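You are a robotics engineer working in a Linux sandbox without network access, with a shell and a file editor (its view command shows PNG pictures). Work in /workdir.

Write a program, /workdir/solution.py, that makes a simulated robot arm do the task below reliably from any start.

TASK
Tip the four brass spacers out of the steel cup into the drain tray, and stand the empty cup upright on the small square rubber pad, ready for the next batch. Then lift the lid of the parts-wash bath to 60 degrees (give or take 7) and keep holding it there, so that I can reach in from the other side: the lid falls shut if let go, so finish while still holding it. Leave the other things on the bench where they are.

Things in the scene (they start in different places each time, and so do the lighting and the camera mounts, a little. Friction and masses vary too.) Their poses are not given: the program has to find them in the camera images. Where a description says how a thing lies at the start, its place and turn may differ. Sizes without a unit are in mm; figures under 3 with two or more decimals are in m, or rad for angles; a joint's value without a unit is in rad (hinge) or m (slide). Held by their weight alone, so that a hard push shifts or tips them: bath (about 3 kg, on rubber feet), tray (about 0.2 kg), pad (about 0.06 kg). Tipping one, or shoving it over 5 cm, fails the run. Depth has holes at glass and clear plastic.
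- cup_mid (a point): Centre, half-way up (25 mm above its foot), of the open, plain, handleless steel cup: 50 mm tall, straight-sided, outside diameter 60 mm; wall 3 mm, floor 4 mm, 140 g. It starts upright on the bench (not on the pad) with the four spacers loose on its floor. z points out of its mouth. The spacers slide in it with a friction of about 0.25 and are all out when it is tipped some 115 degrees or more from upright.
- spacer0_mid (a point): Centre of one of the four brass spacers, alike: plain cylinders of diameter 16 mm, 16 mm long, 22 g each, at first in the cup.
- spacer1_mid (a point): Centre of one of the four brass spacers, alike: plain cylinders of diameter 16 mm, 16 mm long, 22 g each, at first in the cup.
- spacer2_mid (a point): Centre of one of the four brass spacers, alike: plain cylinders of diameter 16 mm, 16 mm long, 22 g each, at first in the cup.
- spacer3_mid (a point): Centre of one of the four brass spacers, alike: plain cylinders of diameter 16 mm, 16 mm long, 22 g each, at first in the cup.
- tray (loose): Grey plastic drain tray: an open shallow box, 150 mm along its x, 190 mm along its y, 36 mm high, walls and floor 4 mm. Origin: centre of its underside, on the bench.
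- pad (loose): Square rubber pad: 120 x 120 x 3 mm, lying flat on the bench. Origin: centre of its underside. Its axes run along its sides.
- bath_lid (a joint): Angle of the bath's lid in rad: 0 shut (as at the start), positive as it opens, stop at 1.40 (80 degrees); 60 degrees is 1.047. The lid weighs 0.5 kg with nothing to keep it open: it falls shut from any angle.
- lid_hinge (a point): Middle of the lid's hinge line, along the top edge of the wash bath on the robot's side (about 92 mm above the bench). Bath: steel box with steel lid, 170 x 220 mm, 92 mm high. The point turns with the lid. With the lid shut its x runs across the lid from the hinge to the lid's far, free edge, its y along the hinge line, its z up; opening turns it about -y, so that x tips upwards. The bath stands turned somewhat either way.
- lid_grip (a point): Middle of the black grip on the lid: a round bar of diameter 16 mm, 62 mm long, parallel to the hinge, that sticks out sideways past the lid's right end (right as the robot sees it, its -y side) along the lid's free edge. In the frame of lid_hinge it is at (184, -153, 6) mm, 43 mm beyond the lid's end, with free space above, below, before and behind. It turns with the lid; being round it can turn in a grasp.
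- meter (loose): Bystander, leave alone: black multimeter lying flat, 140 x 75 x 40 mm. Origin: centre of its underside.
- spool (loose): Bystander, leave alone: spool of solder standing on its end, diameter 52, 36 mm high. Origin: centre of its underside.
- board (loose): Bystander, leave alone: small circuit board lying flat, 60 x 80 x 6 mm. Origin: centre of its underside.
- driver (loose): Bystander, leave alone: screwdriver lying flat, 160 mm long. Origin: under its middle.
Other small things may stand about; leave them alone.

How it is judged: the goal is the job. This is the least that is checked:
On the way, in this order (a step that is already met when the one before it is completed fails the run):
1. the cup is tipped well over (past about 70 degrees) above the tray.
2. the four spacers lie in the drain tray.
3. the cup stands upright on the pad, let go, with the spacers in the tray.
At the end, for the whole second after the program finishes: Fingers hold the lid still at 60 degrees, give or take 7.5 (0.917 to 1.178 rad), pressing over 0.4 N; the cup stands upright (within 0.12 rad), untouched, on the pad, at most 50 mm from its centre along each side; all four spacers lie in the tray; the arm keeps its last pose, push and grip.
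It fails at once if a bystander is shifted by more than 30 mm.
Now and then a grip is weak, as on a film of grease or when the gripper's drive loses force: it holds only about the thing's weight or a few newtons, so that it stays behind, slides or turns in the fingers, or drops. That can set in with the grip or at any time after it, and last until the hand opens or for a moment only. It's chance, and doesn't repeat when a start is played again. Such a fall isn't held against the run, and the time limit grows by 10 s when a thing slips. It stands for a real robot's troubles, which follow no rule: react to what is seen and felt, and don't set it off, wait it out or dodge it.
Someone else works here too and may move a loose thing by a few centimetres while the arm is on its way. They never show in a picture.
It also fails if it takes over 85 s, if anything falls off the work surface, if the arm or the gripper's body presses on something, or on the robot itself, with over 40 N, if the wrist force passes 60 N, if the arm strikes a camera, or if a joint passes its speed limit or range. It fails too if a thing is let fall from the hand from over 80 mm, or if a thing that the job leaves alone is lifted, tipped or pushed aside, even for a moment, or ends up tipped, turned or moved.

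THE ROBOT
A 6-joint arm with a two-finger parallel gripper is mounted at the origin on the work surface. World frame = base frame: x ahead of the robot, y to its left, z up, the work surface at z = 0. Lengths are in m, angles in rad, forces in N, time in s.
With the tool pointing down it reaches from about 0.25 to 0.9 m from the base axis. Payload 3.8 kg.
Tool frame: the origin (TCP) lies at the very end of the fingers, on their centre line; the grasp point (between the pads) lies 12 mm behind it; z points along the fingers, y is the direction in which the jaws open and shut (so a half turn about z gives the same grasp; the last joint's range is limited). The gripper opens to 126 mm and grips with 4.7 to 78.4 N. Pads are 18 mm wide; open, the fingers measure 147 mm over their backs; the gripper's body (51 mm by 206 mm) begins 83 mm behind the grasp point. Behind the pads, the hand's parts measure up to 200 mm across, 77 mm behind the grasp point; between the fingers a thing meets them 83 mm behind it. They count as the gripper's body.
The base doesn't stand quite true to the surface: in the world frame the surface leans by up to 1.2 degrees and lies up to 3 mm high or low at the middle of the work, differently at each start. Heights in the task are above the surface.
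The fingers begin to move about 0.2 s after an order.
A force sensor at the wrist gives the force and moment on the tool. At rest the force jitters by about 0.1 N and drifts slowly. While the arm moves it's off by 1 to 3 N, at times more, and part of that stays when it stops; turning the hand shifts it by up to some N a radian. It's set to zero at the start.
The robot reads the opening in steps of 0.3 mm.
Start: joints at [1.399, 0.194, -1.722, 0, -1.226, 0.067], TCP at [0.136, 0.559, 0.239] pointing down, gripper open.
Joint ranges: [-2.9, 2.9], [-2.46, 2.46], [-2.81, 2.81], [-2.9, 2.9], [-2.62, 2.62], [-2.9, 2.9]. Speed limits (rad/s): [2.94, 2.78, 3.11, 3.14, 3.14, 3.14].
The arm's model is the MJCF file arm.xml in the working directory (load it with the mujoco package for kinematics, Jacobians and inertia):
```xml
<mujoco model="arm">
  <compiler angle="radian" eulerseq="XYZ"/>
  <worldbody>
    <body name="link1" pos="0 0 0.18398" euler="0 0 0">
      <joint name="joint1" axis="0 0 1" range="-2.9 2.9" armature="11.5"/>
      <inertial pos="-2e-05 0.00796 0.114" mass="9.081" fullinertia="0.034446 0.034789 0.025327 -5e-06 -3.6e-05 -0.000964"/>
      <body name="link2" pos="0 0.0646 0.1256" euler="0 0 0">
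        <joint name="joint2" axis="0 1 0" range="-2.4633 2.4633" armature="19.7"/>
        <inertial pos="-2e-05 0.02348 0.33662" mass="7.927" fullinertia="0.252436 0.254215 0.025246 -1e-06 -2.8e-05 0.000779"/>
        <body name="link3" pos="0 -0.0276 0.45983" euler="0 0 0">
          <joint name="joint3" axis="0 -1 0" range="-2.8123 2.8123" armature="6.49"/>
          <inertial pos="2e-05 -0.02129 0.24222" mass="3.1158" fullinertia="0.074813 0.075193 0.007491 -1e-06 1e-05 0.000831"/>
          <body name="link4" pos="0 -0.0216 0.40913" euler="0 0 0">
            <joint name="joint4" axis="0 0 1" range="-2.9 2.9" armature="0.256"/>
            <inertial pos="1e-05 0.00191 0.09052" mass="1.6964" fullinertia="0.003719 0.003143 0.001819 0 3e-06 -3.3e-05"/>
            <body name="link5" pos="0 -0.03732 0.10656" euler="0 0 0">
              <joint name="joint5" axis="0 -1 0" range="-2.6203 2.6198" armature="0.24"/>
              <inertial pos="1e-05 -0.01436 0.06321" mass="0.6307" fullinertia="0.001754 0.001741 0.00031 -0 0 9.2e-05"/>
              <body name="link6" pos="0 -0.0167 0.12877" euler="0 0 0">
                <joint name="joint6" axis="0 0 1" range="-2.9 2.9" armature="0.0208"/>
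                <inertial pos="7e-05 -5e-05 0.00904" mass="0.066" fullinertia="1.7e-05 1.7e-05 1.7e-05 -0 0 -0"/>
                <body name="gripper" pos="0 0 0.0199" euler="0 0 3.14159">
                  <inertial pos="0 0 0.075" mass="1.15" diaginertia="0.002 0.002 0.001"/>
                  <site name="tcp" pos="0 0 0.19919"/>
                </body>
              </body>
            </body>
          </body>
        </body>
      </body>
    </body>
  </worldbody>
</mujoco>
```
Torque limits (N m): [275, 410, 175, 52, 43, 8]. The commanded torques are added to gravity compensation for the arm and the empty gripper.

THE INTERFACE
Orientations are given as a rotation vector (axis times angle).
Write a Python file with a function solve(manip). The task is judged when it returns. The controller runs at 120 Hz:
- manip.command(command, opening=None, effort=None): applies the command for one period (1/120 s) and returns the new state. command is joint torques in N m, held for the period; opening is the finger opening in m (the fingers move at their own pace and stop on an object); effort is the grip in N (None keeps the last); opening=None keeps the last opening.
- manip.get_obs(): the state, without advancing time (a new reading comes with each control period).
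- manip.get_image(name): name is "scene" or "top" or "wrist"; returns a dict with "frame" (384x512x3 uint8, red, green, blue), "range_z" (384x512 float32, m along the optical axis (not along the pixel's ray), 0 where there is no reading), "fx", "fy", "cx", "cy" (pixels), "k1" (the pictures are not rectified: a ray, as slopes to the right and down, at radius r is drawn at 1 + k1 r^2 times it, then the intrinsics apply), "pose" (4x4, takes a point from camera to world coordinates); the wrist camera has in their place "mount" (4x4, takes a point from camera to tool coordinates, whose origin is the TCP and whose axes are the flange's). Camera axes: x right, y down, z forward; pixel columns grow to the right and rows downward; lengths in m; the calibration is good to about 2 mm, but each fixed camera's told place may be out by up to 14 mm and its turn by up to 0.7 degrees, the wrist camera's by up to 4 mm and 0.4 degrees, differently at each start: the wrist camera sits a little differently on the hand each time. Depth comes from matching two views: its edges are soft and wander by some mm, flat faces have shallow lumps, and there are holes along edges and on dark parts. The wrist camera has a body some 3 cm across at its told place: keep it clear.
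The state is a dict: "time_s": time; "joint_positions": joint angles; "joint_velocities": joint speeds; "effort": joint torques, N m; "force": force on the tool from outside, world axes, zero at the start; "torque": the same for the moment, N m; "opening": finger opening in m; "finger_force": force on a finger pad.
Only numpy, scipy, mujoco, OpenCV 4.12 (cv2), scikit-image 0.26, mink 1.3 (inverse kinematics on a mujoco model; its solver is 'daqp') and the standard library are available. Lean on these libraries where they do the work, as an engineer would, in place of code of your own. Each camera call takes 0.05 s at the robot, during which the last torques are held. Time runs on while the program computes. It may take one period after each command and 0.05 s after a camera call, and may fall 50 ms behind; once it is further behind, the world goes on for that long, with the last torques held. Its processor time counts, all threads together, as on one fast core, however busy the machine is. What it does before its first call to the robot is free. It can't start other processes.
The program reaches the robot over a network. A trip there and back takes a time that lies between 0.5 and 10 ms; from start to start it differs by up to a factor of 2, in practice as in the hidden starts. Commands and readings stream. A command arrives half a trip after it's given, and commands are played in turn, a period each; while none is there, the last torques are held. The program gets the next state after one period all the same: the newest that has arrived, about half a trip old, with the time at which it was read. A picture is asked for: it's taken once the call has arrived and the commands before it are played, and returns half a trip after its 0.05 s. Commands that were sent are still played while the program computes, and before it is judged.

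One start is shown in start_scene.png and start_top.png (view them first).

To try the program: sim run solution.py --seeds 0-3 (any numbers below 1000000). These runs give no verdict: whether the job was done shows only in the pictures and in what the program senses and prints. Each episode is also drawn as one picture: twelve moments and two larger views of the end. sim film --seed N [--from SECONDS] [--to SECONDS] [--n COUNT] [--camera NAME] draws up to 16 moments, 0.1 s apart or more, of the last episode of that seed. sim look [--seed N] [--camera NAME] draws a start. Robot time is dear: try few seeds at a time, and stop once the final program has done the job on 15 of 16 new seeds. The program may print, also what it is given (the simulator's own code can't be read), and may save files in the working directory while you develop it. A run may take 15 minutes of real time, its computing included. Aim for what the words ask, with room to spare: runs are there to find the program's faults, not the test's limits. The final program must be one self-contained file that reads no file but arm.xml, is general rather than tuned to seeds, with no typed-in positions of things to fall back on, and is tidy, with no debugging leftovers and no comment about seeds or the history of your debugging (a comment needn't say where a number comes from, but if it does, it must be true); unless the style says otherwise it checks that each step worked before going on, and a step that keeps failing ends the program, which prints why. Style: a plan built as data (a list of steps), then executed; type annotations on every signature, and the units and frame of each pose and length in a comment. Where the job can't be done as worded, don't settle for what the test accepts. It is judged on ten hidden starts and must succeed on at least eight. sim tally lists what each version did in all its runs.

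View /workdir/start_scene.png

View /workdir/start_top.png

```bash
cd /workdir; ls -la; cat arm.xml; sim --help; sim run --help; sim film --help; sim look --help; nproc; python -V
```

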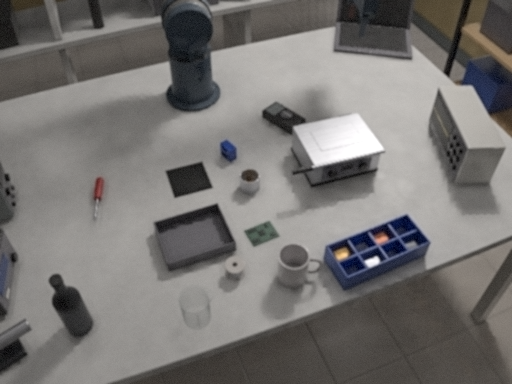

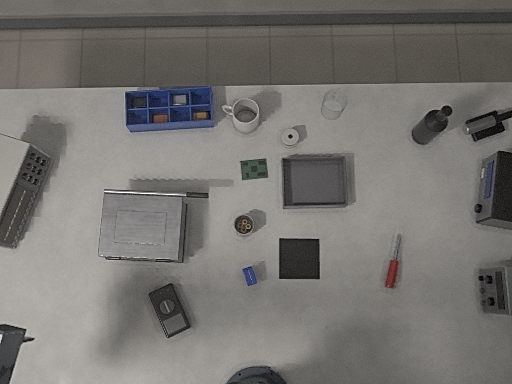

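```text
total 528
drwxr-xr-x  3 agent agent   4096 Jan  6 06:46 .
drwxr-xr-x 23 root  root    4096 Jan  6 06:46 ..
-rw-r--r--  1 agent agent   2088 Jan  1  1970 arm.xml
drwxr-xr-x  2 agent agent   4096 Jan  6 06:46 pics
-rw-r--r--  1 agent agent 258145 Jan  1  1970 start_scene.png
-rw-r--r--  1 agent agent 259953 Jan  1  1970 start_top.png
<mujoco model="arm">
  <compiler angle="radian" eulerseq="XYZ"/>
  <worldbody>
    <body name="link1" pos="0 0 0.18398" euler="0 0 0">
      <joint name="joint1" axis="0 0 1" range="-2.9 2.9" armature="11.5"/>
      <inertial pos="-2e-05 0.00796 0.114" mass="9.081" fullinertia="0.034446 0.034789 0.025327 -5e-06 -3.6e-05 -0.000964"/>
      <body name="link2" pos="0 0.0646 0.1256" euler="0 0 0">
        <joint name="joint2" axis="0 1 0" range="-2.4633 2.4633" armature="19.7"/>
        <inertial pos="-2e-05 0.02348 0.33662" mass="7.927" fullinertia="0.252436 0.254215 0.025246 -1e-06 -2.8e-05 0.000779"/>
        <body name="link3" pos="0 -0.0276 0.45983" euler="0 0 0">
          <joint name="joint3" axis="0 -1 0" range="-2.8123 2.8123" armature="6.49"/>
          <inertial pos="2e-05 -0.02129 0.24222" mass="3.1158" fullinertia="0.074813 0.075193 0.007491 -1e-06 1e-05 0.000831"/>
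          <body name="link4" pos="0 -0.0216 0.40913" euler="0 0 0">
            <joint name="joint4" axis="0 0 1" range="-2.9 2.9" armature="0.256"/>
            <inertial pos="1e-05 0.00191 0.09052" mass="1.6964" fullinertia="0.003719 0.003143 0.001819 0 3e-06 -3.3e-05"/>
            <body name="link5" pos="0 -0.03732 0.10656" euler="0 0 0">
              <joint name="joint5" axis="0 -1 0" range="-2.6203 2.6198" armature="0.24"/>
              <inertial pos="1e-05 -0.01436 0.06321" mass="0.6307" fullinertia="0.001754 0.001741 0.00031 -0 0 9.2e-05"/>
              <body name="link6" pos="0 -0.0167 0.12877" euler="0 0 0">
                <joint name="joint6" axis="0 0 1" range="-2.9 2.9" armature="0.0208"/>
                <inertial pos="7e-05 -5e-05 0.00904" mass="0.066" fullinertia="1.7e-05 1.7e-05 1.7e-05 -0 0 -0"/>
                <body name="gripper" pos="0 0 0.0199" euler="0 0 3.14159">
                  <inertial pos="0 0 0.075" mass="1.15" diaginertia="0.002 0.002 0.001"/>
                  <site name="tcp" pos="0 0 0.19919"/>
                </body>
              </body>
            </body>
          </body>
        </body>
      </body>
    </body>
  </worldbody>
</mujoco>usage: sim [-h] {run,look,film,tally} ...

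positional arguments:
  {run,look,film,tally}

options:
  -h, --help            show this help message and exit
usage: sim run [-h] [--seeds SEEDS] [--film] program

positional arguments:
  program

options:
  -h, --help     show this help message and exit
  --seeds SEEDS
  --film
usage: sim film [-h] [--seed SEED] [--from START] [--to STOP] [--n N]
                [--camera CAMERA]

options:
  -h, --help       show this help message and exit
  --seed SEED
  --from START
  --to STOP
  --n N
  --camera CAMERA
usage: sim look [-h] [--seed SEED] [--camera CAMERA]

options:
  -h, --help       show this help message and exit
  --seed SEED
  --camera CAMERA
4
Python 3.13.15
```

```bash
cd /workdir; ls pics; for s in 1 2 3 4 5 6; do sim look --seed $s --camera top; done; sim look --seed 1 --camera wrist;  sim look --seed 1; ls pics; sim tally
```

```text
picture: /workdir/pics/look_1.png
picture: /workdir/pics/look_2.png
picture: /workdir/pics/look_3.png
picture: /workdir/pics/look_4.png
picture: /workdir/pics/look_5.png
picture: /workdir/pics/look_6.png
picture: /workdir/pics/look_7.png
picture: /workdir/pics/look_8.png
look_1.png
look_2.png
look_3.png
look_4.png
look_5.png
look_6.png
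look_7.png
look_8.png
no runs yet
```

```bash
cd /workdir; python -c "
import cv2,numpy as np
I=[cv2.imread(f'pics/look_{i}.png') for i in range(1,9)]
print([i.shape for i in I])
I=[cv2.resize(i,(512,384)) for i in I]
cv2.imwrite('m.png',np.vstack([np.hstack(I[0:3]),np.hstack(I[3:6]),np.hstack(I[6:8]+[I[7]*0])]))"
```

View /workdir/m.png

```text
[(384, 512, 3), (384, 512, 3), (384, 512, 3), (384, 512, 3), (384, 512, 3), (384, 512, 3), (384, 512, 3), (384, 512, 3)]
```

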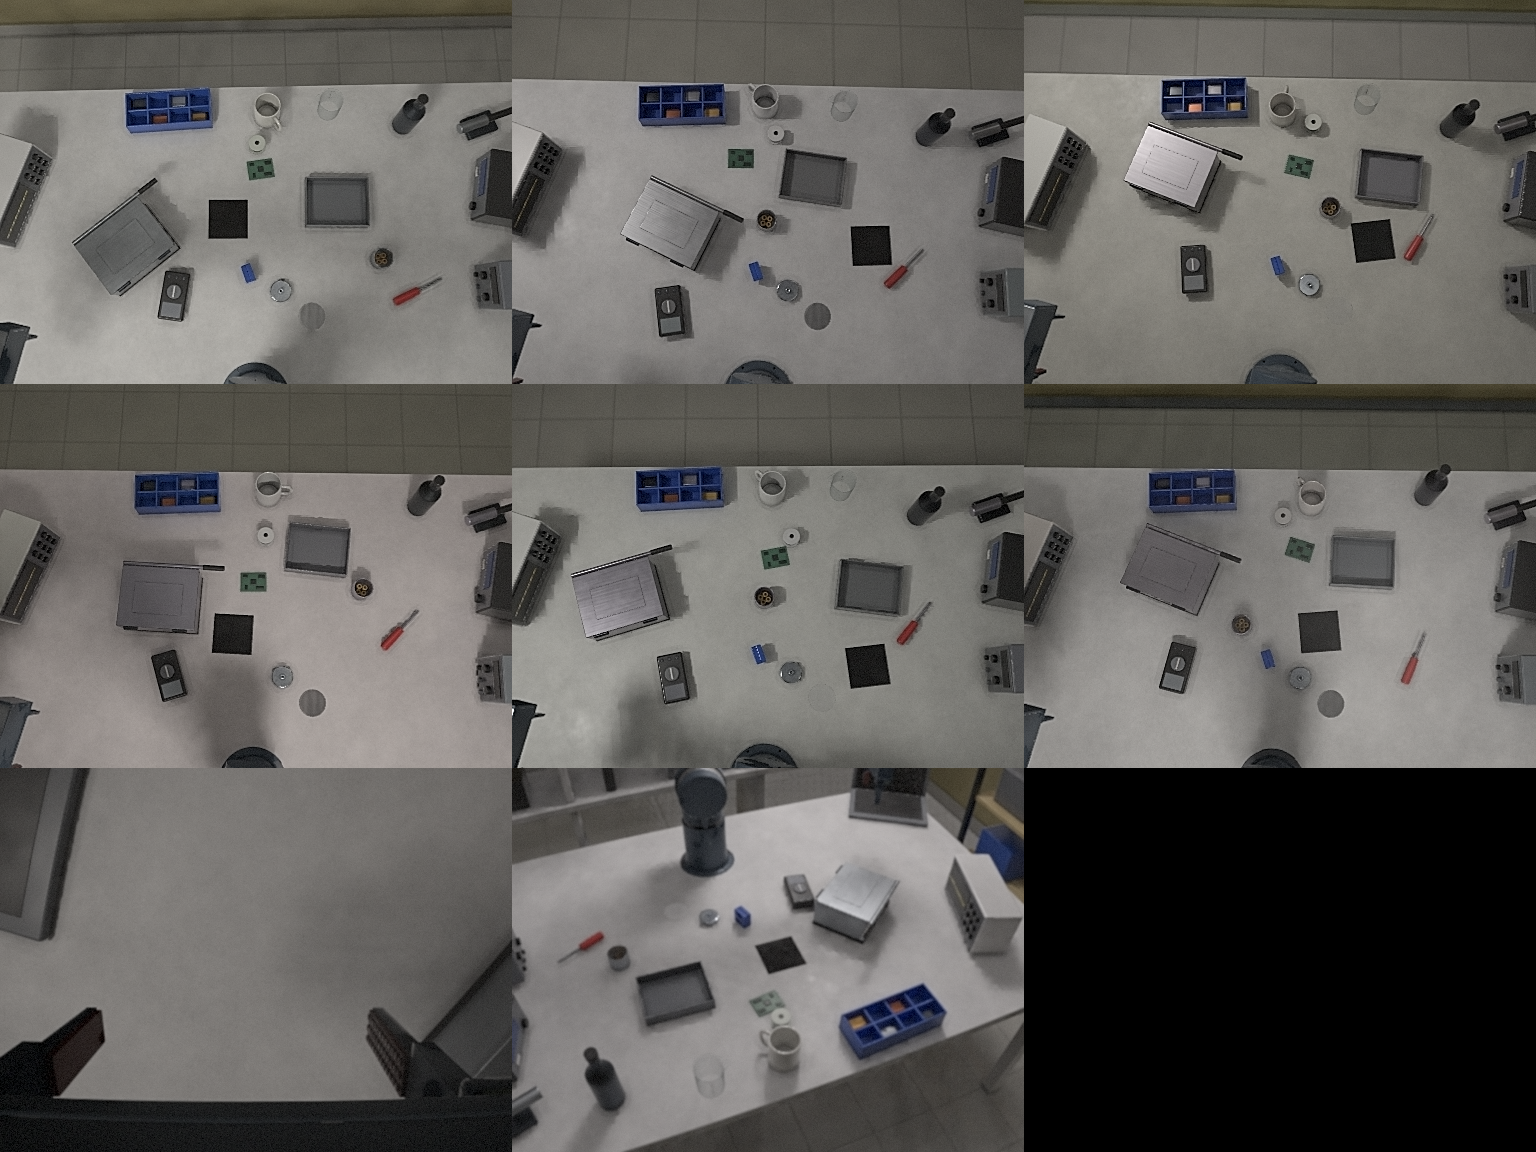

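```bash
cd /workdir; mkdir -p d; cat > probe.py <<'E'
import numpy as np, mujoco, pickle, time, os
from scipy.spatial.transform import Rotation as Ro
m=mujoco.MjModel.from_xml_path('arm.xml'); d=mujoco.MjData(m)
def fk(q):
    d.qpos[:]=q; mujoco.mj_kinematics(m,d); mujoco.mj_comPos(m,d)
    T=np.eye(4); T[:3,3]=d.site_xpos[0]; T[:3,:3]=d.site_xmat[0].reshape(3,3); return T
def ik(p,R,q):
    q=q.copy()
    for i in range(100):
        T=fk(q); J=np.zeros((6,6)); mujoco.mj_jacSite(m,d,J[:3],J[3:],0)
        e=np.r_[p-T[:3,3],Ro.from_matrix(R@T[:3,:3].T).as_rotvec()]
        q+=np.clip(np.linalg.solve(J.T@J+1e-4*np.eye(6),J.T@e),-.2,.2)
    return q
def solve(manip):
    s=manip.get_obs(); q0=np.array(s['joint_positions']); print(s, fk(q0))
    out={'im':[], 'log':[]}
    def snap(n):
        im=manip.get_image(n); im['q']=np.array(manip.get_obs()['joint_positions']); im['name']=n; out['im'].append(im)
    for n in ['top','scene','wrist']: snap(n)
    I=np.zeros(6)
    def step(q,v,a,op=None):
        nonlocal s,I
        d.qpos[:]=s['joint_positions']; d.qvel[:]=v; mujoco.mj_forward(m,d); M=np.zeros((6,6)); mujoco.mj_fullM(m,d,M) if False else None
        for i in range(6):
            e=np.zeros(6); e[i]=1; mujoco.mj_mulM(m,d,M[i],e)
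        b=d.qfrc_bias.copy(); d.qvel[:]=0; mujoco.mj_forward(m,d); b-=d.qfrc_bias
        e=q-s['joint_positions']; w=20
        I+=e/120*w*w*3
        tau=M@(a+w*w*e+1.6*w*(v-s['joint_velocities'])+I)+b
        s=manip.command(tau,op); out['log'].append(np.r_[s['time_s'],q,v,a,s['joint_positions'],s['joint_velocities'],tau,s['effort'],s['force'],s['torque'],s['opening'],s['finger_force']])
    def move(a,b,T,op=None):
        for t in np.arange(1,int(T*120)+1)/int(T*120):
            step(a+(b-a)*(10*t**3-15*t**4+6*t**5),(b-a)*30*t*t*(1-t)**2/T,(b-a)*(60*t-180*t*t+120*t**3)/T/T,op)
        for i in range(50): step(b,0*b,0*b)
    s=manip.get_obs()
    R0=fk(q0)[:3,:3]; q=q0
    Rd=Ro.from_euler('z',-1.399+.067).as_matrix()@R0
    print(Rd)
    for p,op in [([.3,.4,.3],None),([.45,.3,.27],None),([.45,0,.27],0.0),([.45,-.2,.27],.126)]:
        q1=ik(np.array(p),Rd,q); move(q,q1,1.3,op); q=q1; snap('wrist'); s=manip.get_obs()
    snap('top')
    out['log']=np.array(out['log'])
    pickle.dump(out,open(f'd/p{len(os.listdir("d"))}.pk','wb'))
E
sim run probe.py --seeds 1-2; ls d pics
```

```text
seed 1: ran (8.67 s)
  peaks (forces smoothed over 0.04 s; joint_speed as a share of its limit): {'wrist_N': 1.44, 'joint_speed': 0.47}
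  printed:
    {'time_s': 0.0, 'joint_positions': array([ 1.39921451e+00,  1.94218626e-01, -1.72380364e+00,  6.87936687e-05,
           -1.22569606e+00,  6.72075675e-02]), 'joint_velocities': array([-1.15874146e-04,  1.20604675e-04, -5.31878417e-04, -2.82918310e-05,
            6.64503614e-04,  5.14092240e-04]), 'effort': array([-5.95426005e-01, -3.41488844e+01,  2.34431342e+01, -9.26134337e-01,
            9.49324658e-03,  3.31771327e-03]), 'force': array([0., 0., 0.]), 'torque': array([0.00481599, 0.00321048, 0.00181472]), 'finger_force': 0.0, 'opening': 0.126054} [[ 2.36546183e-01  9.71620153e-01 -4.26724946e-04  1.35851773e-01]
     [ 9.71617922e-01 -2.36546555e-01 -2.08339453e-03  5.57917251e-01]
     [-2.12520843e-03  7.82054193e-05 -9.99997739e-01  2.37417460e-01]
     [ 0.00000000e+00  0.00000000e+00  0.00000000e+00  1.00000000e+00]]
    [[ 9.99997742e-01 -1.36623995e-05 -2.12520951e-03]
     [-1.38285715e-05 -9.99999997e-01 -7.81762073e-05]
     [-2.12520843e-03  7.82054193e-05 -9.99997739e-01]]
seed 2: ran (8.63 s)
  peaks (forces smoothed over 0.04 s; joint_speed as a share of its limit): {'wrist_N': 1.43, 'joint_speed': 0.47}
  printed:
    {'time_s': 0.0, 'joint_positions': array([ 1.39922056e+00,  1.94234482e-01, -1.72378430e+00,  7.79473844e-05,
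           -1.22570514e+00,  6.72197343e-02]), 'joint_velocities': array([-0.00019233, -0.00026224,  0.00038134,  0.00021939,  0.00036936,
           -0.0004721 ]), 'effort': array([ 1.36028872e-01, -3.49392033e+01,  2.32423329e+01, -8.73085183e-01,
           -4.78600457e-02, -2.55372799e-03]), 'force': array([0., 0., 0.]), 'torque': array([-7.39309822e-05,  6.99658807e-04,  5.27608125e-04]), 'finger_force': 0.0, 'opening': 0.126054} [[ 2.36555135e-01  9.71617969e-01 -4.36156053e-04  1.35846411e-01]
     [ 9.71615729e-01 -2.36555527e-01 -2.08744301e-03  5.57924151e-01]
     [-2.13137226e-03  7.00192811e-05 -9.99997726e-01  2.37417281e-01]
     [ 0.00000000e+00  0.00000000e+00  0.00000000e+00  1.00000000e+00]]
    [[ 9.99997728e-01 -2.28962053e-05 -2.13137387e-03]
     [-2.30453905e-05 -9.99999997e-01 -6.99703217e-05]
     [-2.13137226e-03  7.00192811e-05 -9.99997726e-01]]
seed 1 drawn, picture: /workdir/pics/film_2_1.png
seed 2 drawn, picture: /workdir/pics/film_2_2.png
2 run
d:
p0.pk
p1.pk

pics:
film_2_1.png
film_2_2.png
look_1.png
look_2.png
look_3.png
look_4.png
look_5.png
look_6.png
look_7.png
look_8.png
```

```bash
cd /workdir; cat > v.py <<'E'
import pickle,numpy as np,cv2
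np.set_printoptions(precision=4,suppress=True,linewidth=160)
o=pickle.load(open('d/p0.pk','rb'))
for im in o['im'][:3]: print({k:v for k,v in im.items() if k not in('frame','range_z')})
rows=[]
for im in o['im']:
    z=im['range_z']; lo,hi=np.percentile(z[z>0],[10,70] if im['name']!='wrist' else [20,99])
    c=cv2.applyColorMap(np.clip((z-lo)/(hi-lo)*255,0,255).astype(np.uint8),cv2.COLORMAP_TURBO); c[z==0]=0
    rows.append(np.hstack([im['frame'][...,::-1],c]))
cv2.imwrite('m.png',np.vstack([np.hstack(rows[i:i+2]) for i in range(0,8,2)]))
L=o['log']
import matplotlib; matplotlib.use('Agg'); import matplotlib.pyplot as P
f,a=P.subplots(5,1,figsize=(14,14))
a[0].plot(L[:,0],L[:,1:7]-L[:,19:25]);a[1].plot(L[:,0],L[:,31:37]);a[2].plot(L[:,0],L[:,34:37]);a[3].plot(L[:,0],L[:,43:46]);a[4].plot(L[:,0],L[:,49]);a[0].legend('123456');P.savefig('g.png')
E
python v.py
```

View /workdir/m.png

View /workdir/pics/film_2_1.png

```text
{'fx': 506.7090458041666, 'fy': 506.7090458041666, 'cx': 256.3258168910149, 'cy': 201.4214587201595, 'k1': -0.010093032355673272, 'pose': array([[ 0.013 , -0.9806,  0.1955,  0.2757],
       [-0.9999, -0.0141, -0.0041, -0.013 ],
       [ 0.0068, -0.1954, -0.9807,  1.5307],
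       [ 0.    ,  0.    ,  0.    ,  1.    ]]), 'q': array([ 1.3992,  0.1942, -1.7238,  0.0001, -1.2257,  0.0672]), 'name': 'top'}
{'fx': 509.35347181387596, 'fy': 509.35347181387596, 'cx': 248.36992373036162, 'cy': 179.56571962502125, 'k1': -0.15072953678101175, 'pose': array([[ 0.3302,  0.701 , -0.6321,  1.455 ],
       [ 0.9439, -0.2415,  0.2252, -0.3338],
       [ 0.0052, -0.671 , -0.7414,  1.132 ],
       [ 0.    ,  0.    ,  0.    ,  1.    ]]), 'q': array([ 1.3992,  0.1942, -1.7238,  0.0001, -1.2257,  0.0672]), 'name': 'scene'}
{'fx': 403.91482695129304, 'fy': 403.91482695129304, 'cx': 259.19611608572285, 'cy': 196.44181233347012, 'k1': -0.11018904720739028, 'mount': array([[-0.0005, -0.9687, -0.2483,  0.0734],
       [ 1.    , -0.0008,  0.0011,  0.0087],
       [-0.0012, -0.2483,  0.9687, -0.1781],
       [ 0.    ,  0.    ,  0.    ,  1.    ]]), 'q': array([ 1.3992,  0.1942, -1.7238,  0.0001, -1.2257,  0.0672]), 'name': 'wrist'}
Traceback (most recent call last):
  File "/workdir/v.py", line 12, in <module>
    import matplotlib; matplotlib.use('Agg'); import matplotlib.pyplot as P
    ^^^^^^^^^^^^^^^^^
ModuleNotFoundError: No module named 'matplotlib'
```

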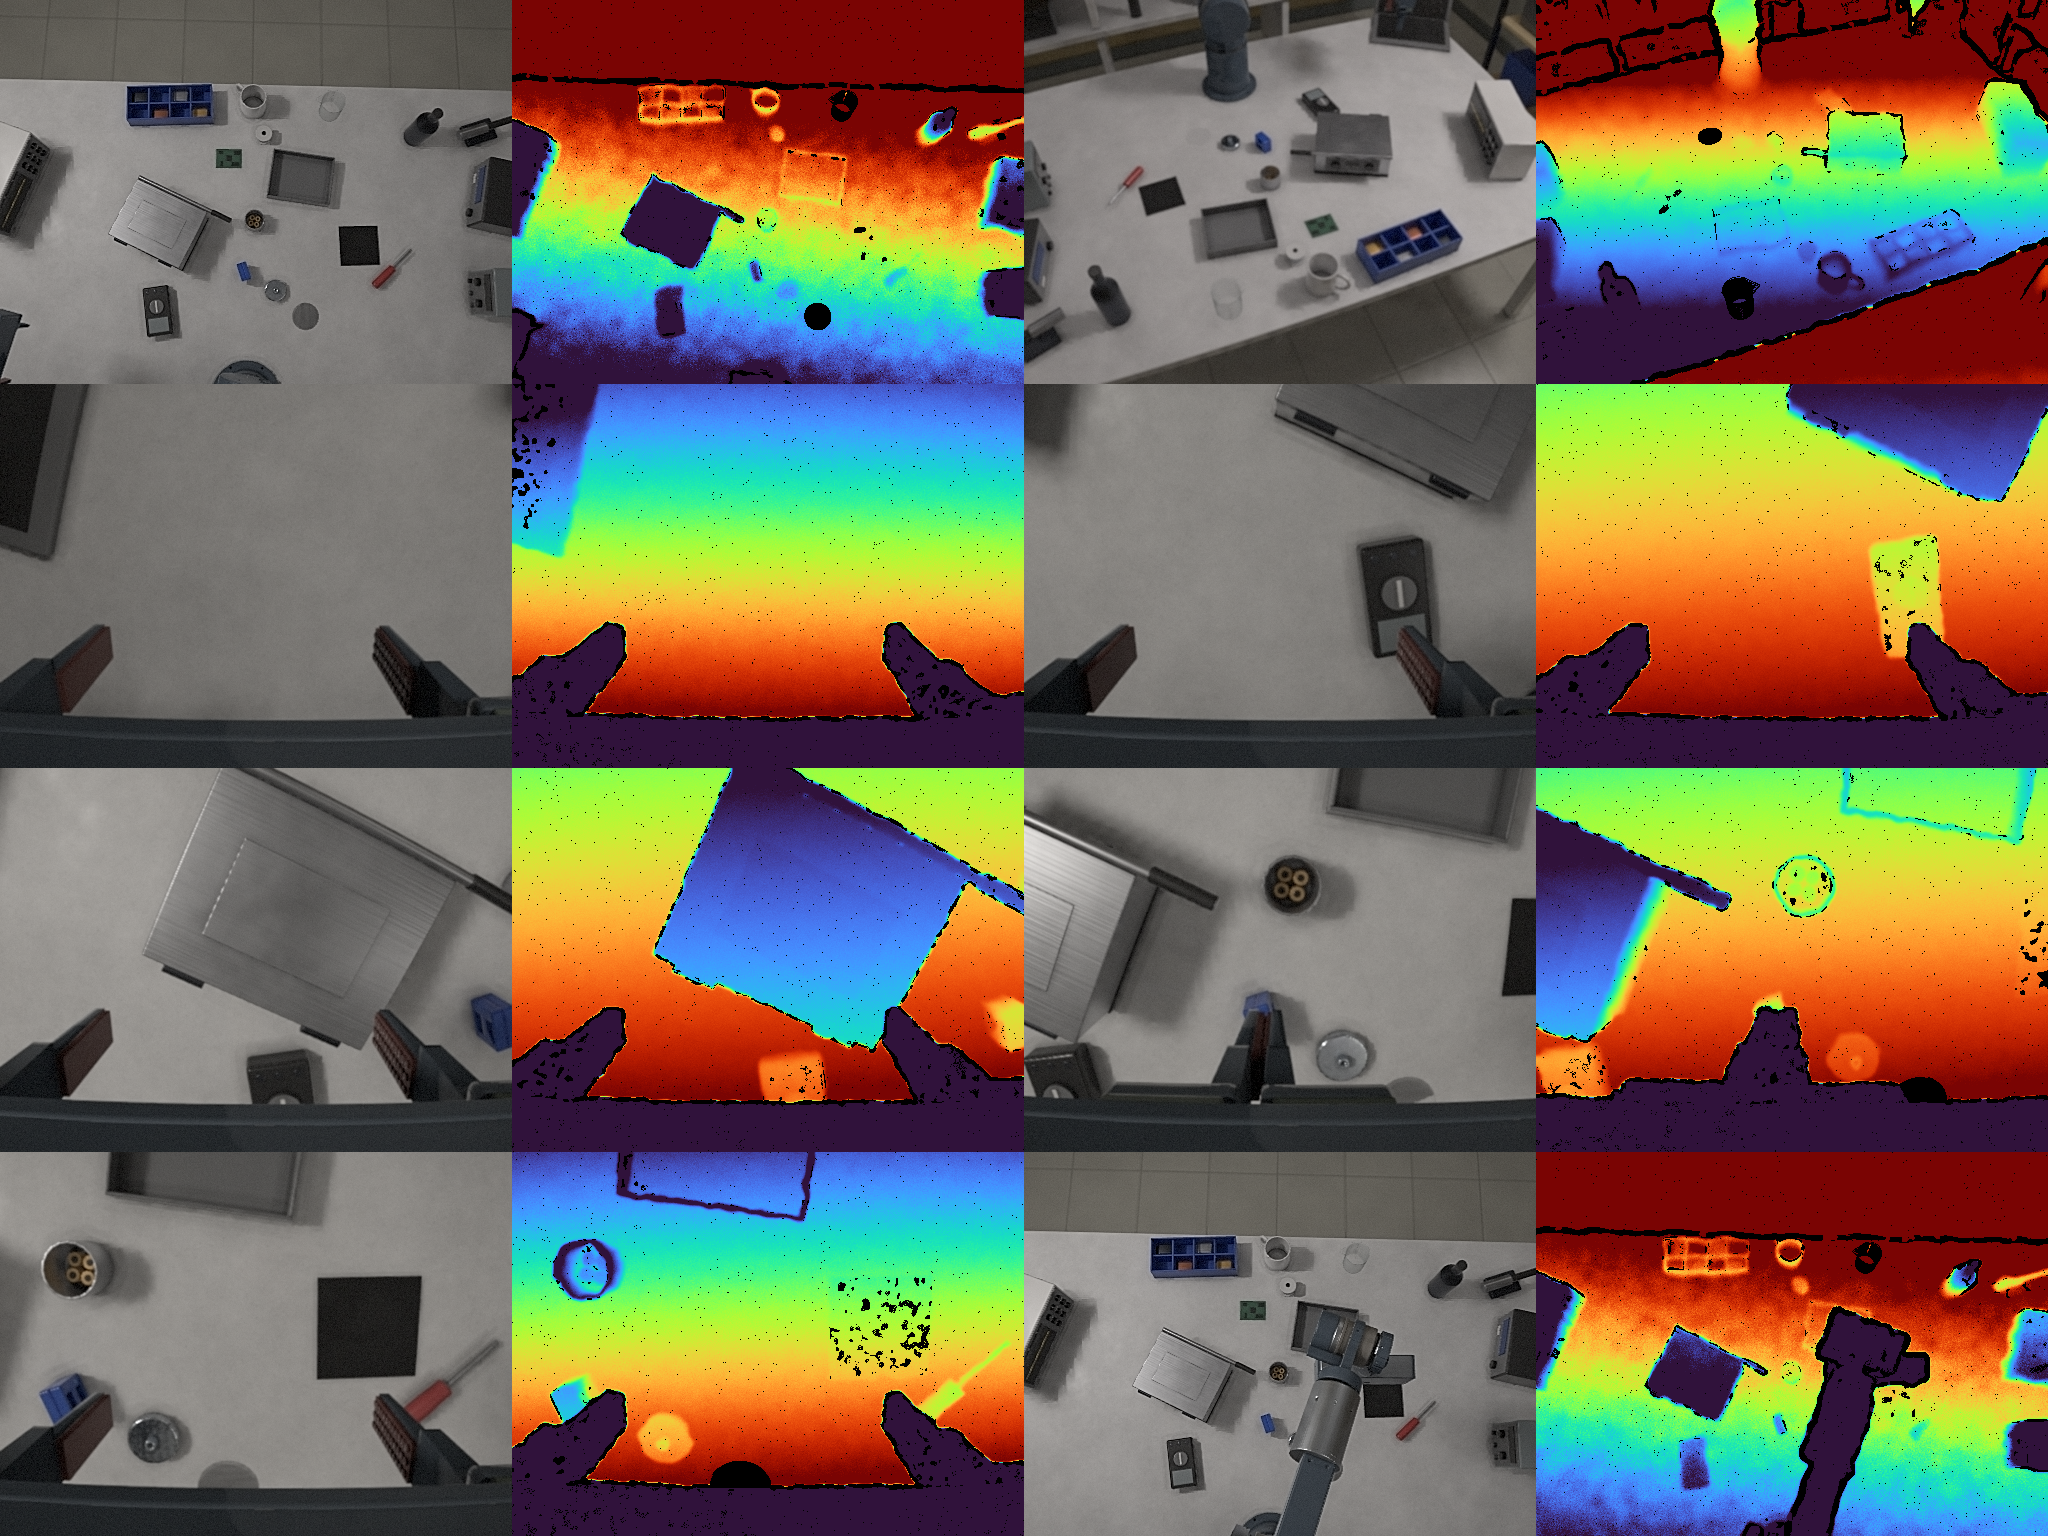

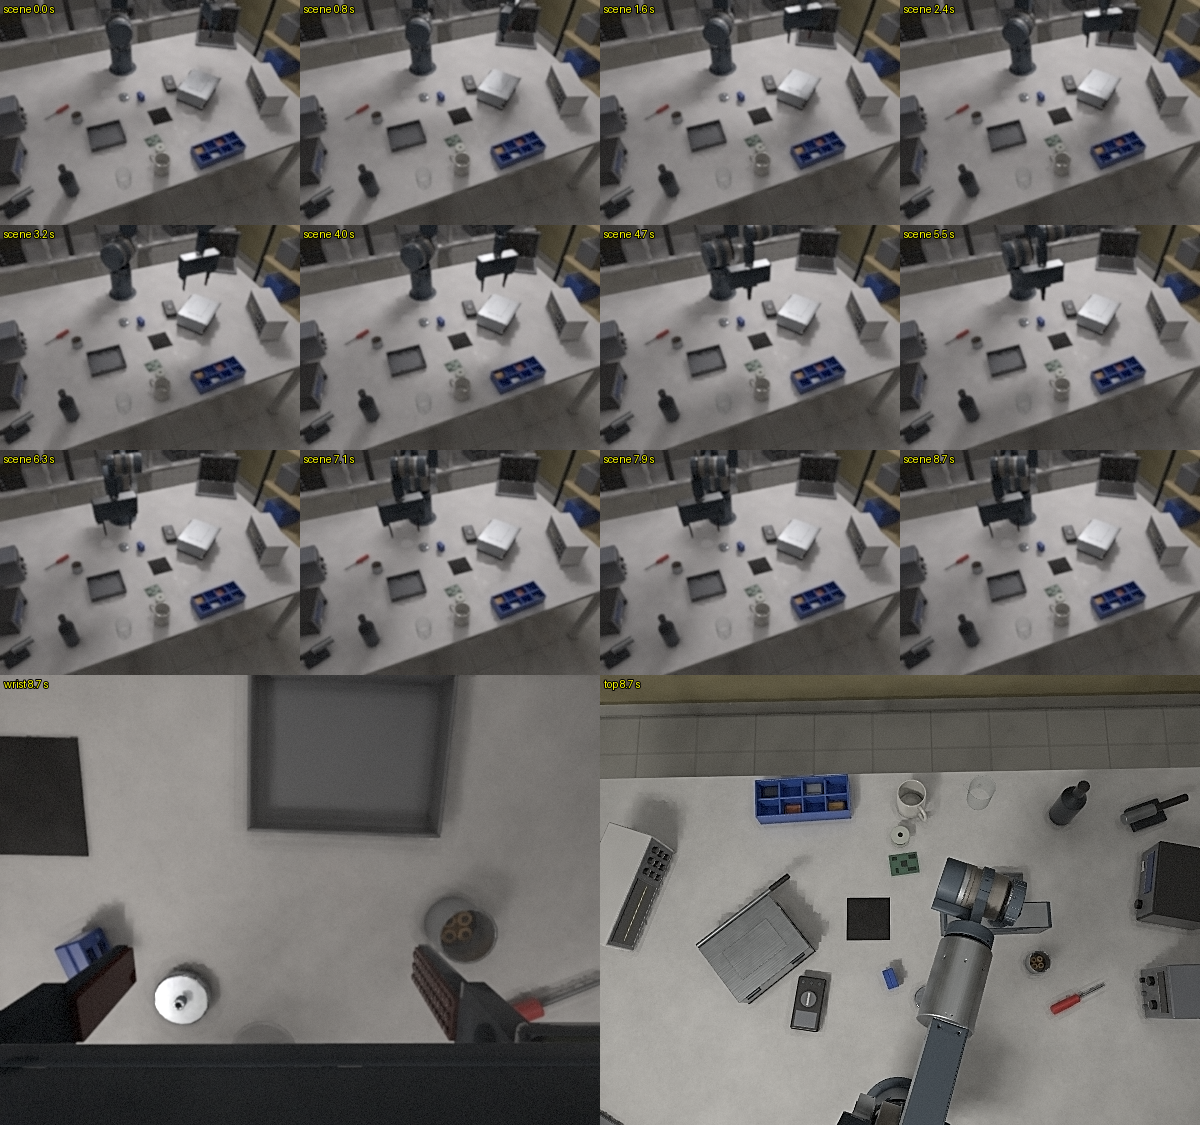

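```bash
cd /workdir; cat > u.py <<'E'
import pickle,numpy as np,cv2,mujoco
np.set_printoptions(precision=4,suppress=True,linewidth=160)
def plot(t,series,fn='g.png',W=1400,H=220):
    out=[]
    cols=[(255,0,0),(0,150,0),(0,0,255),(200,200,0),(200,0,200),(0,140,255)]
    for name,Y in series.items():
        Y=np.asarray(Y).reshape(len(t),-1); im=np.full((H,W,3),255,np.uint8); lo,hi=Y.min(),Y.max()+1e-9
        X=60+(t-t[0])/(t[-1]-t[0])*(W-70)
        for k in np.arange(np.ceil(t[0]),t[-1],max(1,int((t[-1]-t[0])/25))):
            x=int(np.interp(k,t,X)); cv2.line(im,(x,0),(x,H),(225,)*3); cv2.putText(im,str(int(k)),(x,H-3),0,.4,(0,0,0))
        f=lambda y:H-15-(y-lo)/(hi-lo)*(H-30)
        cv2.line(im,(60,int(f(0))),(W,int(f(0))),(180,)*3) if lo<0<hi else 0
        for j in range(Y.shape[1]): cv2.polylines(im,[np.c_[X,f(Y[:,j])].astype(np.int32)],False,cols[j%6])
        cv2.putText(im,f'{hi:.4g}',(0,18),0,.4,(0,0,0));cv2.putText(im,f'{lo:.4g}',(0,H-15),0,.4,(0,0,0));cv2.putText(im,name,(80,14),0,.5,(0,0,0));im[-1]=0
        out.append(im)
    cv2.imwrite(fn,np.vstack(out))
m=mujoco.MjModel.from_xml_path('arm.xml'); d=mujoco.MjData(m)
def fk(q):
    d.qpos[:]=q; mujoco.mj_kinematics(m,d)
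    T=np.eye(4); T[:3,3]=d.site_xpos[0]; T[:3,:3]=d.site_xmat[0].reshape(3,3); return T
def cloud(im):
    v,u=np.mgrid[:384,:512]; x=(u-im['cx'])/im['fx']; y=(v-im['cy'])/im['fy']; a,b=x,y
    for i in range(8): s=1+im['k1']*(a*a+b*b); a,b=x/s,y/s
    T=im['pose'] if 'pose' in im else fk(im['q'])@im['mount']
    z=im['range_z']; return np.dstack([a*z,b*z,z])@T[:3,:3].T+T[:3,3]
E
cat > v.py <<'E'
from u import *
o=pickle.load(open('d/p0.pk','rb'))
L=o['log']
plot(L[:,0],{'err':L[:,1:7]-L[:,19:25],'tau':L[:,31:34],'tauw':L[:,34:37],'v':L[:,25:31],'F':L[:,43:46],'op':L[:,49]})
rows=[]
for f in ['d/p0.pk','d/p1.pk']:
  o=pickle.load(open(f,'rb'))
  for i,im in enumerate(o['im']):
    P=cloud(im); ok=(im['range_z']>0)&(abs(P[...,2])<.04)&(P[...,0]>.1)&(P[...,0]<.9)&(abs(P[...,1])<.6)
    p=P[ok]; A=np.c_[p[:,:2]-[.5,0],np.ones(len(p))]; w=np.ones(len(p),bool)
    for t in [.02,.01,.006,.004,.004]:
        c=np.linalg.lstsq(A[w],p[w,2],rcond=None)[0]; r=p[:,2]-A@c; w=abs(r)<t
    print(im['name'],c,r[w].std())
    h=P[...,2]-(P[...,:2]-[.5,0])@c[:2]-c[2]
    if i in(0,1,4,5) :
        cm=cv2.applyColorMap(np.clip((h+.01)/.12*255,0,255).astype(np.uint8),cv2.COLORMAP_TURBO); cm[im['range_z']==0]=0; rows.append(cm)
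cv2.imwrite('m.png',np.vstack([np.hstack(rows[:4]),np.hstack(rows[4:])]))
E
python v.py
```

View /workdir/m.png

View /workdir/g.png

```text
top [0.0088 0.0166 0.0112] 0.002190633403636276
scene [ 0.0025  0.0246 -0.002 ] 0.0021282869486399744
wrist [0.0075 0.0127 0.0004] 0.000851870126730446
wrist [0.0031 0.0093 0.0001] 0.0009624741987015454
wrist [ 0.0031  0.0095 -0.0004] 0.0009475045542776903
wrist [ 0.0064  0.0075 -0.0014] 0.001282389475460246
wrist [ 0.0049  0.0092 -0.0022] 0.0013366271555155967
top [0.0083 0.0162 0.0112] 0.0021802630979514044
top [-0.0185  0.0092  0.0019] 0.0021813877733730847
scene [-0.0162  0.0047 -0.002 ] 0.002116255621532951
wrist [-0.0178 -0.0037  0.0026] 0.0008639670818909773
wrist [-0.0184 -0.0009  0.0014] 0.0009939047372755094
wrist [-0.018  -0.0025  0.0022] 0.0012462517370655255
wrist [-0.0141 -0.0028  0.0023] 0.0014646815942296106
wrist [-0.0132 -0.0008  0.0026] 0.001571257295928675
top [-0.0194  0.0096  0.002 ] 0.002184439596731417
```

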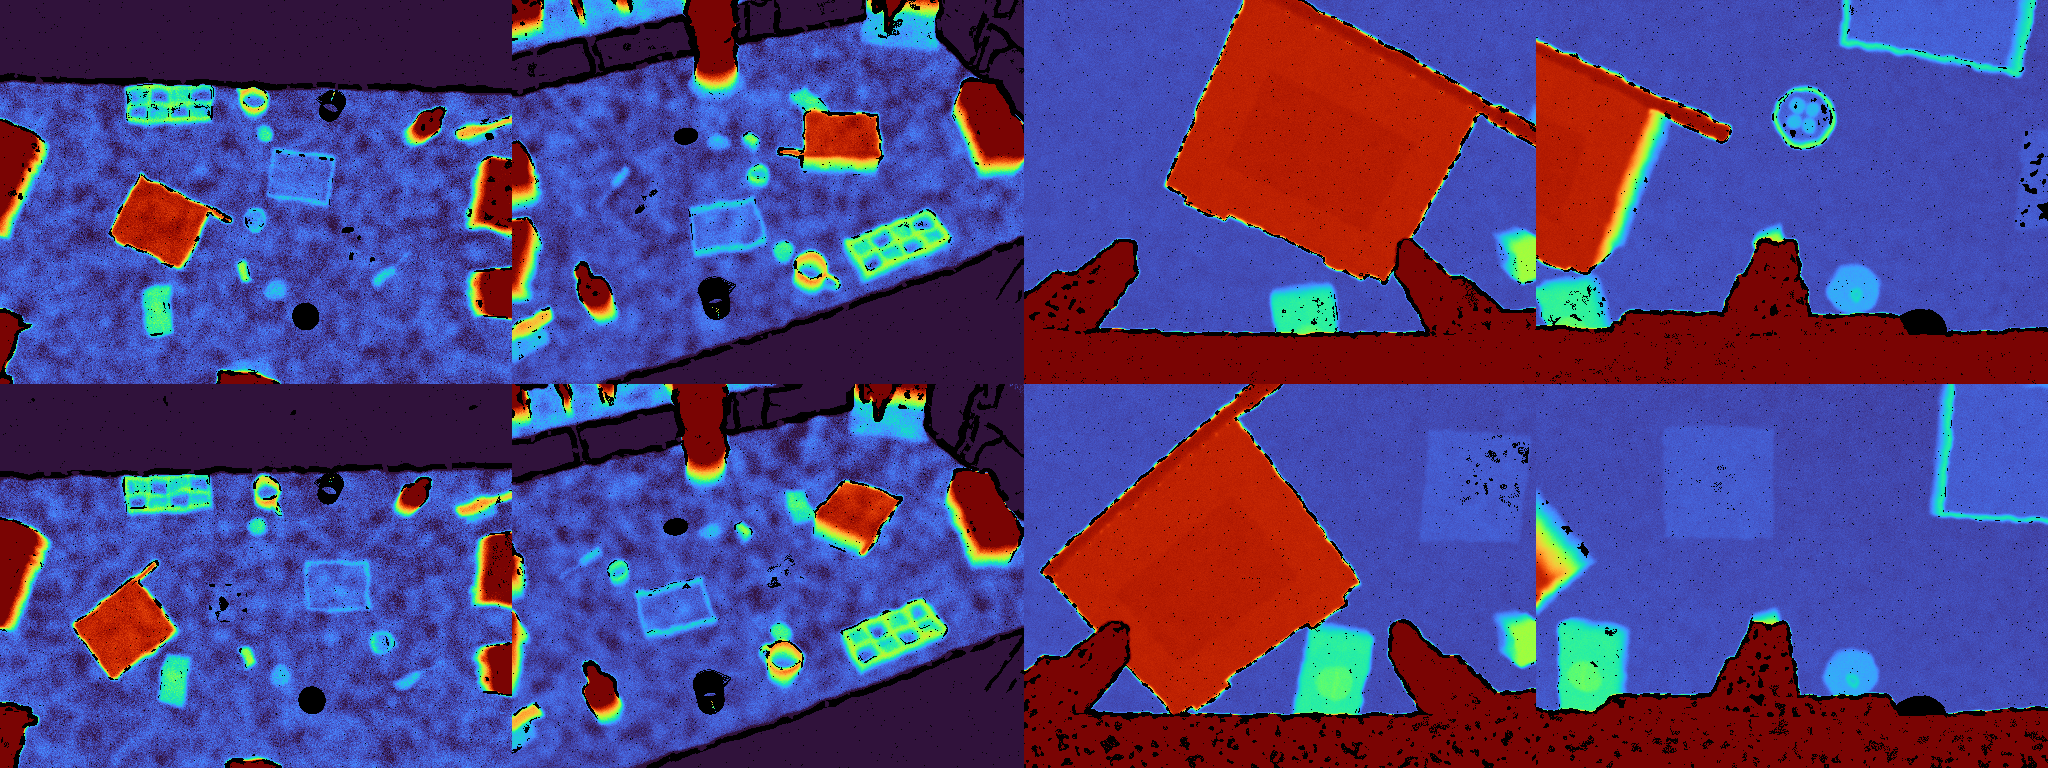

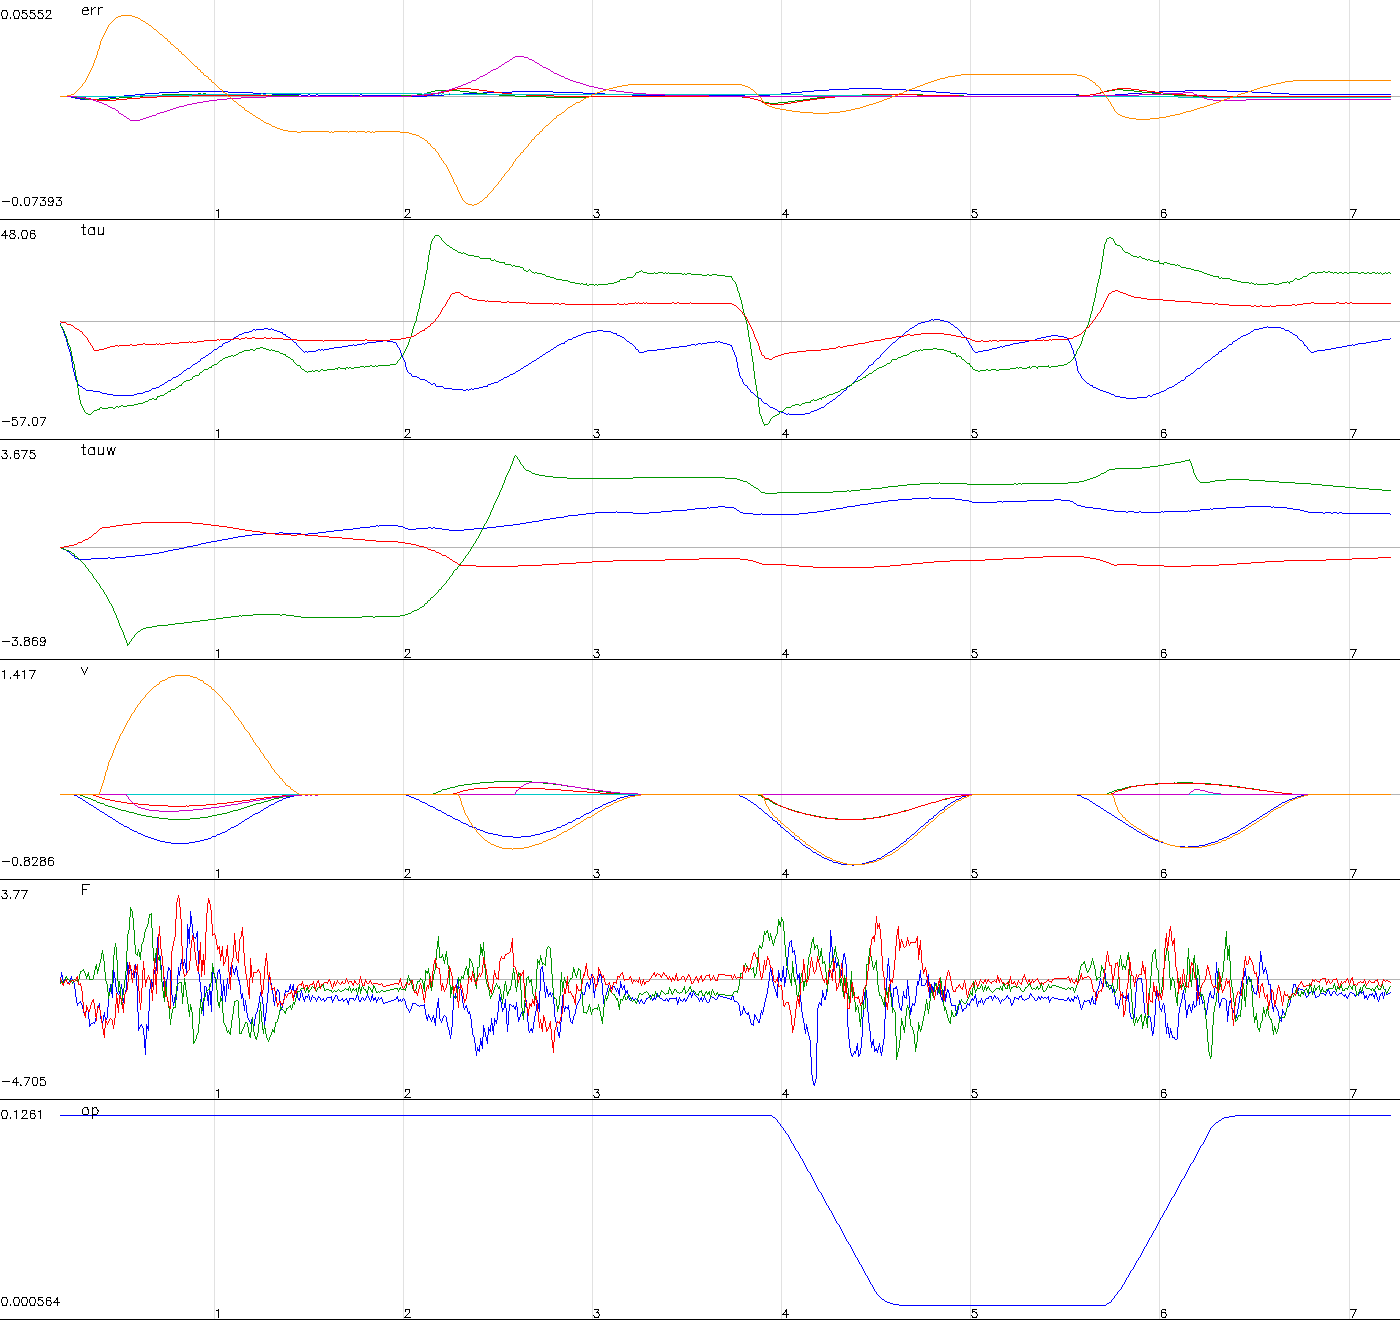

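```bash
cd /workdir; cat > fr.py <<'E'
from u import *
import sys
for f in ['d/p0.pk','d/p1.pk']:
  L=pickle.load(open(f,'rb'))['log']
  t=L[:,0];q=L[:,19:25];v=L[:,25:31];tau=L[:,31:37];eff=L[:,37:43]
  a=np.gradient(v,t,axis=0); R=[];G=[]
  for i in range(len(t)):
    d.qpos[:]=q[i];d.qvel[:]=0;mujoco.mj_forward(m,d);g=d.qfrc_bias.copy();d.qvel[:]=v[i];mujoco.mj_forward(m,d);x=np.zeros(6);mujoco.mj_mulM(m,d,x,a[i].copy());R.append(tau[i-1]-x-d.qfrc_bias+g);G.append(g)
  R=np.array(R);G=np.array(G)
  for j in range(6):
    k=abs(v[:,j])>.03
    if k.sum()>10:
      A=np.c_[np.sign(v[k,j]),v[k,j],np.ones(k.sum())][:,:3 if j else 2];c=np.linalg.lstsq(A,R[k,j],rcond=None)[0];print(j,c,(R[k,j]-A@c).std(),abs(G[:,j]).mean())
  print(np.unique(np.round(np.diff(t),4),return_counts=True))
plot(t,{'R':R[:,:3],'Rw':R[:,3:],'v':v[:,:3],'eff-g-tau':(eff-G-tau)[:,:3]})
E
python fr.py; python - <<'E'
import mink,inspect
print(inspect.signature(mink.solve_ik), inspect.signature(mink.FrameTask.__init__))
import mujoco; print(mujoco.__version__, mujoco.mj_fullM.__doc__)
E
```

View /workdir/g.png

```text
0 [16.0588 24.0421] 0.464269740775848 0.0
1 [26.7285 29.7949 -0.0708] 0.8405579878508701 24.997644106651066
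2 [10.4028  8.6501  0.0083] 0.2686186130076678 24.0306130414118
4 [2.7976 1.0696 0.004 ] 0.02016533033187023 0.013079033229966182
5 [ 0.5246  0.3353 -0.0001] 0.005108725330282279 7.076790208940465e-08
(array([0.0083, 0.0084, 0.0666]), array([544, 276,   3]))
0 [16.076  24.0136] 0.4565768452577042 0.0
1 [26.6685 29.6644 -0.0724] 0.810983686891013 24.997461435257392
2 [10.4335  8.5717  0.0067] 0.26731303602752127 24.030620956343167
4 [2.8002 1.03   0.001 ] 0.019084953988958656 0.013078700636655049
5 [ 0.5246  0.3353 -0.0001] 0.005076217589707466 7.062206981104426e-08
(array([0.0083, 0.0084, 0.0666, 0.075 ]), array([546, 274,   1,   2]))
(configuration: mink.configuration.Configuration, tasks: Sequence[mink.tasks.task.BaseTask], dt: float, solver: str, damping: float = 1e-12, safety_break: bool = False, limits: Optional[Sequence[mink.limits.limit.Limit]] = None, constraints: Optional[Sequence[mink.tasks.task.Task]] = None, **kwargs) -> numpy.ndarray (self, frame_name: 'str | int', frame_type: 'str', position_cost: 'npt.ArrayLike', orientation_cost: 'npt.ArrayLike', gain: 'float' = 1.0, lm_damping: 'float' = 0.0)
3.10.0 mj_fullM(m: mujoco._structs.MjModel, d: mujoco._structs.MjData, dst: typing.Annotated[numpy.typing.NDArray[numpy.float64], "[m, n]", "flags.writeable", "flags.c_contiguous"]) -> None

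Convert sparse inertia matrix into full (i.e. dense) matrix.
```

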